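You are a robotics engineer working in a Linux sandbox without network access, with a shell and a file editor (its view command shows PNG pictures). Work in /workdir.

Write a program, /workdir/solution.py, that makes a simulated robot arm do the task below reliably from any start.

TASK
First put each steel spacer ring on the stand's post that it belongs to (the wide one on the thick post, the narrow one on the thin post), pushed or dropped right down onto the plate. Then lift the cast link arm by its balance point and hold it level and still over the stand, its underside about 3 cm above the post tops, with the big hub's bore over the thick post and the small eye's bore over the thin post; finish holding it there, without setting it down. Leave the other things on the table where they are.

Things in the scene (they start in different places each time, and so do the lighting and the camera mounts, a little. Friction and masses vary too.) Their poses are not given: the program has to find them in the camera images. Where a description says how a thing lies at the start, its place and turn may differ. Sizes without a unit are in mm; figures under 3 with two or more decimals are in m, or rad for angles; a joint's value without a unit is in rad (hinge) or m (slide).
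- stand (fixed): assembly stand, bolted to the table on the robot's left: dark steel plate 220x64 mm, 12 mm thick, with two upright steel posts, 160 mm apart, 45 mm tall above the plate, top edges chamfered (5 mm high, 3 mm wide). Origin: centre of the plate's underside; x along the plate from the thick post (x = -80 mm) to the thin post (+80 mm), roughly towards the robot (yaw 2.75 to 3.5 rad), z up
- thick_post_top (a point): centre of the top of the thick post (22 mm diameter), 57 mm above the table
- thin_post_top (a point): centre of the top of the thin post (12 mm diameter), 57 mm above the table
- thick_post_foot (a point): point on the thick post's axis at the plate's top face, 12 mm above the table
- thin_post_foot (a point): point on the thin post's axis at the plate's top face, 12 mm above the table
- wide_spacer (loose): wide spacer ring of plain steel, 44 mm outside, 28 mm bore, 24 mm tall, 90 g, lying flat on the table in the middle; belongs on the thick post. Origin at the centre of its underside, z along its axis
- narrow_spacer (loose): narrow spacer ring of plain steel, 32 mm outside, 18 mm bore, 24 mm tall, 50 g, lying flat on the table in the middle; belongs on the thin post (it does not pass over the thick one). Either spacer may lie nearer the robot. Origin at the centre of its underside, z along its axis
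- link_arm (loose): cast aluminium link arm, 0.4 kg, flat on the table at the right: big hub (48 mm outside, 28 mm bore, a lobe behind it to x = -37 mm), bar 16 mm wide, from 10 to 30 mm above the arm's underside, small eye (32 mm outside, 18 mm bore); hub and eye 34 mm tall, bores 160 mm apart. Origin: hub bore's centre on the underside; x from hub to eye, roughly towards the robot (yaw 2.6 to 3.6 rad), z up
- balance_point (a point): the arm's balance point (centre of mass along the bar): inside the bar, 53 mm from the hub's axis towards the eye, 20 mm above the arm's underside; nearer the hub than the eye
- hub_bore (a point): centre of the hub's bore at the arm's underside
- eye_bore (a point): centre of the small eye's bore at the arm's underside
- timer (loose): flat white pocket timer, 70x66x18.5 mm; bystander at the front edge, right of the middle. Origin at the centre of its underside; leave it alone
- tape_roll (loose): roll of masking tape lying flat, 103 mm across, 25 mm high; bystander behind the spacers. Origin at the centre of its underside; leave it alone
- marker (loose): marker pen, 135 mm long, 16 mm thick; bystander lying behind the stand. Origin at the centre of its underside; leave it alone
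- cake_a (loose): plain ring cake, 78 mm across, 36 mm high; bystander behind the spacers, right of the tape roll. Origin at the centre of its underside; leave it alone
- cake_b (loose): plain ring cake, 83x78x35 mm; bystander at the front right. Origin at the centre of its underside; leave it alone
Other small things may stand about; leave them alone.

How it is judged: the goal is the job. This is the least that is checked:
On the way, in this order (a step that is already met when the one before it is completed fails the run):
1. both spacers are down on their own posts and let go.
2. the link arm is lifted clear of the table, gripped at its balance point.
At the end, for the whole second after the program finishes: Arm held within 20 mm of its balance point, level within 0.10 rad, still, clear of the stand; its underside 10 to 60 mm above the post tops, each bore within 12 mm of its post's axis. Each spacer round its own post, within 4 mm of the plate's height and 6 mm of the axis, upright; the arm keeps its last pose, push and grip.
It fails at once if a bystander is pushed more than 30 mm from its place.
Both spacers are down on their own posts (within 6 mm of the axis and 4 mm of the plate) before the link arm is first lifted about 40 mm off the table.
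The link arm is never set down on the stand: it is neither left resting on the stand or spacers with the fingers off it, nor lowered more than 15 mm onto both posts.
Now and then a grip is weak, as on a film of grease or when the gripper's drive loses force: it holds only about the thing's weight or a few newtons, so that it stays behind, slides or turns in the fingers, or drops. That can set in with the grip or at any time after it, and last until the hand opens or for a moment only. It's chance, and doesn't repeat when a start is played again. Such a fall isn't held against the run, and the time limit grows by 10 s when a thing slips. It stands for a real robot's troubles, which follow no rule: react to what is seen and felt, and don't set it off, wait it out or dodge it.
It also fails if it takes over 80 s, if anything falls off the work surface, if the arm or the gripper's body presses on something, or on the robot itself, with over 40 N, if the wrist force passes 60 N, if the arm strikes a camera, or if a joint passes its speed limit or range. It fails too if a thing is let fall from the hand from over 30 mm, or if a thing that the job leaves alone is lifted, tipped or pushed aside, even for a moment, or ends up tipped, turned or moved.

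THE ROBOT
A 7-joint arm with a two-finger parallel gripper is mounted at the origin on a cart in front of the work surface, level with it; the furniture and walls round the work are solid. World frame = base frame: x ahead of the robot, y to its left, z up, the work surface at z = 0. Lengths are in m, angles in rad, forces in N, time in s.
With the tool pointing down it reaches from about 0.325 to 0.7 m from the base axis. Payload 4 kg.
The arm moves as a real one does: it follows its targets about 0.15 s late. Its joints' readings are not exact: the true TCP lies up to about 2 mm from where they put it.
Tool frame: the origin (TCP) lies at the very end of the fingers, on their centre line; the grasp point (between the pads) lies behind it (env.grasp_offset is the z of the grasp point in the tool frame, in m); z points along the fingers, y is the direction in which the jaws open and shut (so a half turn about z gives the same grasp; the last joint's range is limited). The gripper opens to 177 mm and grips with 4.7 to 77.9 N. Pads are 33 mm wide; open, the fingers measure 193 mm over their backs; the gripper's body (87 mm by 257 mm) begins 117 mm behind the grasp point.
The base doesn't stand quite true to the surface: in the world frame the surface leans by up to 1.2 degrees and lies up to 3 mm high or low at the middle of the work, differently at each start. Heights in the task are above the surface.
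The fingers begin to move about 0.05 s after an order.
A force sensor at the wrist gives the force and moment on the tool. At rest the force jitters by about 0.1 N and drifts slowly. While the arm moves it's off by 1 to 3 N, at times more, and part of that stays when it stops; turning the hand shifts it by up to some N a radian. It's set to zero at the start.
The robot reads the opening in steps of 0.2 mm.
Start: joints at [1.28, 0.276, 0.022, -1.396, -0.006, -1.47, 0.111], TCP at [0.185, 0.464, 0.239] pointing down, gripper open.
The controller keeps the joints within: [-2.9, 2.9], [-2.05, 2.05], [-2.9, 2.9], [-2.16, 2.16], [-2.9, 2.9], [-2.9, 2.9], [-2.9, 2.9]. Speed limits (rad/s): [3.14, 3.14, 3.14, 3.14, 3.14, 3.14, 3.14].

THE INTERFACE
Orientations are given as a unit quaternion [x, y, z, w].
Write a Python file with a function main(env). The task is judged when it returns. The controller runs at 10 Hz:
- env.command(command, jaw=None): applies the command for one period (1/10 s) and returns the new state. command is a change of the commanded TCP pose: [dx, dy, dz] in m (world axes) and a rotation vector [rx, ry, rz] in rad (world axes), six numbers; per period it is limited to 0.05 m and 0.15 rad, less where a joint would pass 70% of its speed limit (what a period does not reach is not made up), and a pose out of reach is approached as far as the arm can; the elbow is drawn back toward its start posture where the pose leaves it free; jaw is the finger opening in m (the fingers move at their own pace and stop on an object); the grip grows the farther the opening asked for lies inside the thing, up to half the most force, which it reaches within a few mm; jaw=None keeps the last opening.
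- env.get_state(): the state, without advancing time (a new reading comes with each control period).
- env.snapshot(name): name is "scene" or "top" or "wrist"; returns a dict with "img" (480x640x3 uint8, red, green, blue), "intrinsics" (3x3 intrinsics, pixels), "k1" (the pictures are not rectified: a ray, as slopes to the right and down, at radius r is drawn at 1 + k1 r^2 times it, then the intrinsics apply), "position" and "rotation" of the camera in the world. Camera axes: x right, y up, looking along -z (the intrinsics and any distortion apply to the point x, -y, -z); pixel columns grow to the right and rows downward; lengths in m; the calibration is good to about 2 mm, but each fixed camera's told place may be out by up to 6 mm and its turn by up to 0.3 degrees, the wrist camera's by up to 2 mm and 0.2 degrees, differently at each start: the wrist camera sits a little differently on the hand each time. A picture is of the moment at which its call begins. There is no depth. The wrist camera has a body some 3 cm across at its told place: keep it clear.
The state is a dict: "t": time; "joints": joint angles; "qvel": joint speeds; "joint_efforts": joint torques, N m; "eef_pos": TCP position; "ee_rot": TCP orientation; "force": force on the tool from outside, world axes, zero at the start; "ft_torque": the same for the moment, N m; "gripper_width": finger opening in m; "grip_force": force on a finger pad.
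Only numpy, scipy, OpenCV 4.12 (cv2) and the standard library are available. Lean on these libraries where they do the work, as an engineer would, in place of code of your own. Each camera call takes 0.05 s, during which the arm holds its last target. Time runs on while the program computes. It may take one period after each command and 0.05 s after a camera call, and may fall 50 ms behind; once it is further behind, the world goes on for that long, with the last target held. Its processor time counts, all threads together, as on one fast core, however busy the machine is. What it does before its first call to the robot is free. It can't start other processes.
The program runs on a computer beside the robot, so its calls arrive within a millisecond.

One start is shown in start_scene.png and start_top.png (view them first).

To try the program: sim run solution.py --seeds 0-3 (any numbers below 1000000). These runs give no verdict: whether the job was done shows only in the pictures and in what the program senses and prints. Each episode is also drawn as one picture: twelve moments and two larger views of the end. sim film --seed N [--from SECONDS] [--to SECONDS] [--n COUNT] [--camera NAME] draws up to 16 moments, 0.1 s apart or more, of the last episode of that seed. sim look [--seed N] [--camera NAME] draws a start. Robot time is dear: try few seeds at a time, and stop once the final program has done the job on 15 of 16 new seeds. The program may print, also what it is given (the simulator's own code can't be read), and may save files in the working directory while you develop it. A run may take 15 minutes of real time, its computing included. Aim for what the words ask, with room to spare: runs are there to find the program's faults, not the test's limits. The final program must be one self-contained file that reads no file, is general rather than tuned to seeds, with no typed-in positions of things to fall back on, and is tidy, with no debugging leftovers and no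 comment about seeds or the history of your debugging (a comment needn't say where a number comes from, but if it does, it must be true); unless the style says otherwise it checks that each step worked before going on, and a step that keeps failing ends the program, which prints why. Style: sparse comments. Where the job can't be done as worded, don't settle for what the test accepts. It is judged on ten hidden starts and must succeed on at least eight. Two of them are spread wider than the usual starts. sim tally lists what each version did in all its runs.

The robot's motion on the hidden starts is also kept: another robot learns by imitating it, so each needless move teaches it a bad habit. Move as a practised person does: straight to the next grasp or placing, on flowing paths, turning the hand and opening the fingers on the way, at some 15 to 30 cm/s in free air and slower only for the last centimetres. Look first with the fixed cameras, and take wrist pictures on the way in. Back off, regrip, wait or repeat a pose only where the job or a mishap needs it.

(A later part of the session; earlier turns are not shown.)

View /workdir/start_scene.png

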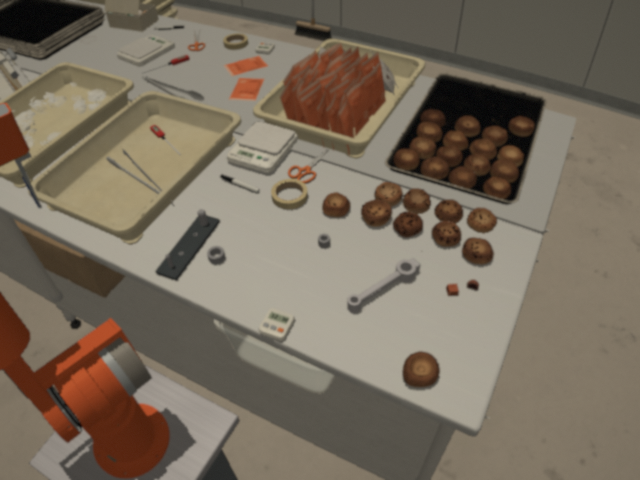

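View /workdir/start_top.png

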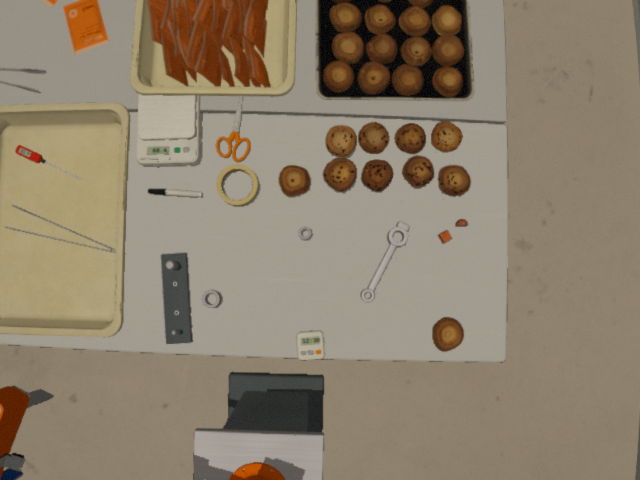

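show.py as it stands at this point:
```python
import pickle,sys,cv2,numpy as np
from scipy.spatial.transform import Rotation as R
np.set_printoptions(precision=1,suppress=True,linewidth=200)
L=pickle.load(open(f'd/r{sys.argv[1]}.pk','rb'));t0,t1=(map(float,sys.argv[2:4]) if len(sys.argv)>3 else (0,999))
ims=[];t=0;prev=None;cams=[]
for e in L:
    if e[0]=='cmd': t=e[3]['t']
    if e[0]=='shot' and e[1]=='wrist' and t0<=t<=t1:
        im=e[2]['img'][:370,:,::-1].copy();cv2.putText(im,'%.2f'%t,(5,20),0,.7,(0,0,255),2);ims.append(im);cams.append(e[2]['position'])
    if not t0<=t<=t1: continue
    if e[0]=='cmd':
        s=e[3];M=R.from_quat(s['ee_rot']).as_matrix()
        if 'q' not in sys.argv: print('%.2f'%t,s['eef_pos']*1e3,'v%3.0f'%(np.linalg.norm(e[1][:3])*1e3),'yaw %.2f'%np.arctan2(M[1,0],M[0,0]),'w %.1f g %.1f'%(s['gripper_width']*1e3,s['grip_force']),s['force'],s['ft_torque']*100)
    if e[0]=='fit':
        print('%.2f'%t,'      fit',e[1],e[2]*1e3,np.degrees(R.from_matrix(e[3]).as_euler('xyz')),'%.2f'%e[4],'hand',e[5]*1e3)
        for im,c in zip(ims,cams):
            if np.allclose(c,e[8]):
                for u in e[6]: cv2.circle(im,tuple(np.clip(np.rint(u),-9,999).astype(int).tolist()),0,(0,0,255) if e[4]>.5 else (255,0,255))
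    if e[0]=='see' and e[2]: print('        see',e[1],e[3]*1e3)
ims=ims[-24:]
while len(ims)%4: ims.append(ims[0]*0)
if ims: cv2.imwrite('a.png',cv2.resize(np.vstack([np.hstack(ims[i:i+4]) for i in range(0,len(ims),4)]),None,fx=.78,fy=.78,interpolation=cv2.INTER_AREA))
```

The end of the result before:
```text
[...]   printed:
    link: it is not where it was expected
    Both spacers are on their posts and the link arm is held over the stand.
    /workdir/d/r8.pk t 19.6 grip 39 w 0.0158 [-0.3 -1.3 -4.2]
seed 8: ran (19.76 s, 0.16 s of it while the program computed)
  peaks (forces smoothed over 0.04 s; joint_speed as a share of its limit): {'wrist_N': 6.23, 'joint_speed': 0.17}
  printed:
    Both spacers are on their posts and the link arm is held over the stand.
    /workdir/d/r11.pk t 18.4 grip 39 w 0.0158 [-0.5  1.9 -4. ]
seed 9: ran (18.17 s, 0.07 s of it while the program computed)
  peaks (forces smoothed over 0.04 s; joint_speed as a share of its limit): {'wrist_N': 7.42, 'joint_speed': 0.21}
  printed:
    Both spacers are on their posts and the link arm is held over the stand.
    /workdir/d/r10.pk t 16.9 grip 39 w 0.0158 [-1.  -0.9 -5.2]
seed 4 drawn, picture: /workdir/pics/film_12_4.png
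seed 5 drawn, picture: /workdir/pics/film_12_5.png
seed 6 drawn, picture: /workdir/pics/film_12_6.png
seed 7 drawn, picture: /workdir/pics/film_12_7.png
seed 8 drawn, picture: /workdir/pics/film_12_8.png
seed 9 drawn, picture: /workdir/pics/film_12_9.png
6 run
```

```bash
cd /workdir; python3 show.py 8 12 17 q; cp a.png a1.png; python3 show.py 9 13 28 q
```

View /workdir/a.png

View /workdir/a1.png

```text
12.25       fit <lambda> [605.3 141.   19.1] [ 0. -0. -0.] 0.56 hand [ -1.6  -0.8 -36.7]
15.25       fit link_edges [ 687.6 -160.7   -0.5] [  -0.6   -0.1 -147.3] 0.68 hand [  74.3  -42.9 -130.6]
15.25       fit link_edges [ 687.5 -159.     0.8] [  -3.2    1.2 -147.2] 0.69 hand [  75.1  -41.4 -129.4]
15.25       fit link_edges [ 686.8 -159.     6. ] [  -0.1    0.2 -149.5] 0.58 hand [  74.5  -41.1 -124.2]
15.25       fit link_edges [ 687.9 -158.7   -0.5] [  -2.7    1.2 -149.5] 0.55 hand [  75.6  -41.4 -130.7]
15.25       fit link_edges [ 683.6 -156.7   25.2] [  -0.1    0.  -150.6] 0.51 hand [  73.   -37.4 -104.9]
15.25       fit link_edges [ 683.8 -158.4   17.2] [  -0.4   -2.4 -152. ] 0.42 hand [  72.3  -38.9 -113. ]
15.25       fit link_edges [ 687.6 -152.2   49. ] [   0.1   -0.1 -151.4] 0.40 hand [ 78.8 -35.6 -81.2]
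15.25       fit link_edges [ 688.6 -153.6   50.9] [   3.7    0.5 -151.9] 0.40 hand [ 78.8 -37.3 -79.3]
15.25       fit link_edges [ 687.7 -159.9   -0.1] [  -1.1   -0.1 -147.1] 0.73 hand [  74.8  -42.3 -130.3]
        see link [ 687.7 -160.    -0.1]
15.97       fit link_edges [ 687.8 -159.6   -0.6] [  -1.5    0.1 -147. ] 0.72 hand [  77.7  -47.3 -129.7]
        see link [ 687.8 -159.7   -0.2]
16.52       fit link_edges [ 687.2 -160.6   -1.4] [  -1.4   -0.  -147.4] 0.73 hand [ 55.4  -7.7 -95.7]
        see link [ 687.2 -160.5   -0.5]
13.26       fit link_edges [ 529.2 -298.4   -5. ] [ -1.    0.1 158.6] 0.77 hand [ 51.9 -19.3 -94.6]
        see link [ 529.2 -298.3   -4.1]
14.51       fit link_edges [ 526.2 -294.8   23. ] [ -0.1  -1.  158.3] 0.75 hand [52.5  0.5 -5.6]
14.51       fit link_edges [ 525.6 -295.4   19.4] [ -0.1  -0.5 158.3] 0.74 hand [52.2 -0.3 -9.1]
15.36       fit link_edges [ 567.4 -142.1   85.7] [  0.1   0.2 161.2] 0.80 hand [ 51.6  -0.4 -12.8]
15.36       fit link_edges [ 568.1 -141.8   89.4] [ -0.   -0.  161.2] 0.71 hand [52.1  0.1 -9.1]
15.91       fit link_edges [601.2  -4.2  93.4] [ -0.4  -0.2 166.1] 0.78 hand [52.3  0.3 -6.8]
15.91       fit link_edges [601.   -4.4  91. ] [ -0.1   0.2 166.1] 0.71 hand [52.2  0.  -9.1]
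16.66       fit link_edges [634.8 132.9  89.5] [ -2.8   1.8 169.2] 0.78 hand [53.6  1.3 -9.3]
17.11       fit link_edges [634.3 135.2  88.5] [  0.1   0.2 169.3] 0.81 hand [ 53.5   0.8 -10.1]
17.11       fit link_edges [633.1 134.4  89.5] [  2.1  -1.3 169.2] 0.81 hand [52.4 -0.3 -9.1]
17.46       fit link_edges [635.3 135.6  88.5] [ -0.4   1.1 169.3] 0.80 hand [53.8  1.  -8.4]
17.81       fit link_edges [634.9 134.5  89.4] [ -2.6   3.6 169.1] 0.75 hand [55.3  1.7 -9.9]
21.71       fit link_edges [ 526.2 -297.4   -3. ] [ -0.3  -0.3 158.4] 0.69 hand [  60.3    5.  -132.2]
21.71       fit link_edges [ 525. -297.  -10.] [ -1.9  -3.8 158. ] 0.72 hand [  59.     4.9 -139.3]
21.71       fit link_edges [ 528.2 -298.1    2.6] [ -0.2   0.2 158.4] 0.67 hand [  62.4    5.1 -126.6]
21.71       fit link_edges [ 528.4 -297.9    3.2] [ -0.8   0.4 158.4] 0.67 hand [  62.5    5.3 -126. ]
21.71       fit link_edges [ 528.  -297.3   17.9] [ -0.2  -0.1 158.3] 0.69 hand [  62.     5.6 -111.3]
21.71       fit link_edges [ 525.1 -298.3   11.7] [  2.5  -4.6 157.8] 0.72 hand [  59.6    3.7 -117.5]
21.71       fit link_edges [ 533.  -292.7   43.1] [ -0.4   0.5 161.2] 0.47 hand [ 65.   11.8 -86.1]
21.71       fit link_edges [ 534.1 -291.6   50.7] [ -3.3   3.5 161. ] 0.46 hand [ 65.6  13.1 -78.5]
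21.71       fit link_edges [ 528.4 -297.8   12.7] [ -0.4   0.3 158.3] 0.72 hand [  62.5    5.4 -116.5]
        see link [ 528.4 -297.8   12.6]
22.50       fit link_edges [ 527.4 -297.3   12.2] [ -0.8  -0.4 158.2] 0.72 hand [  68.4    7.1 -116.6]
        see link [ 527.4 -297.3   12.6]
22.85       fit link_edges [ 528.2 -297.6    8.6] [ -1.   -0.1 158.3] 0.68 hand [ 59.9   3.5 -97.3]
        see link [ 528.3 -297.6   10.1]
24.20       fit link_edges [ 525.6 -293.3   23.1] [ -0.7  -0.9 158. ] 0.73 hand [ 52.1   0.8 -18.8]
25.05       fit link_edges [ 570.5 -134.    82.8] [ -0.7  -0.1 160.6] 0.76 hand [ 51.9   0.6 -20.3]
```

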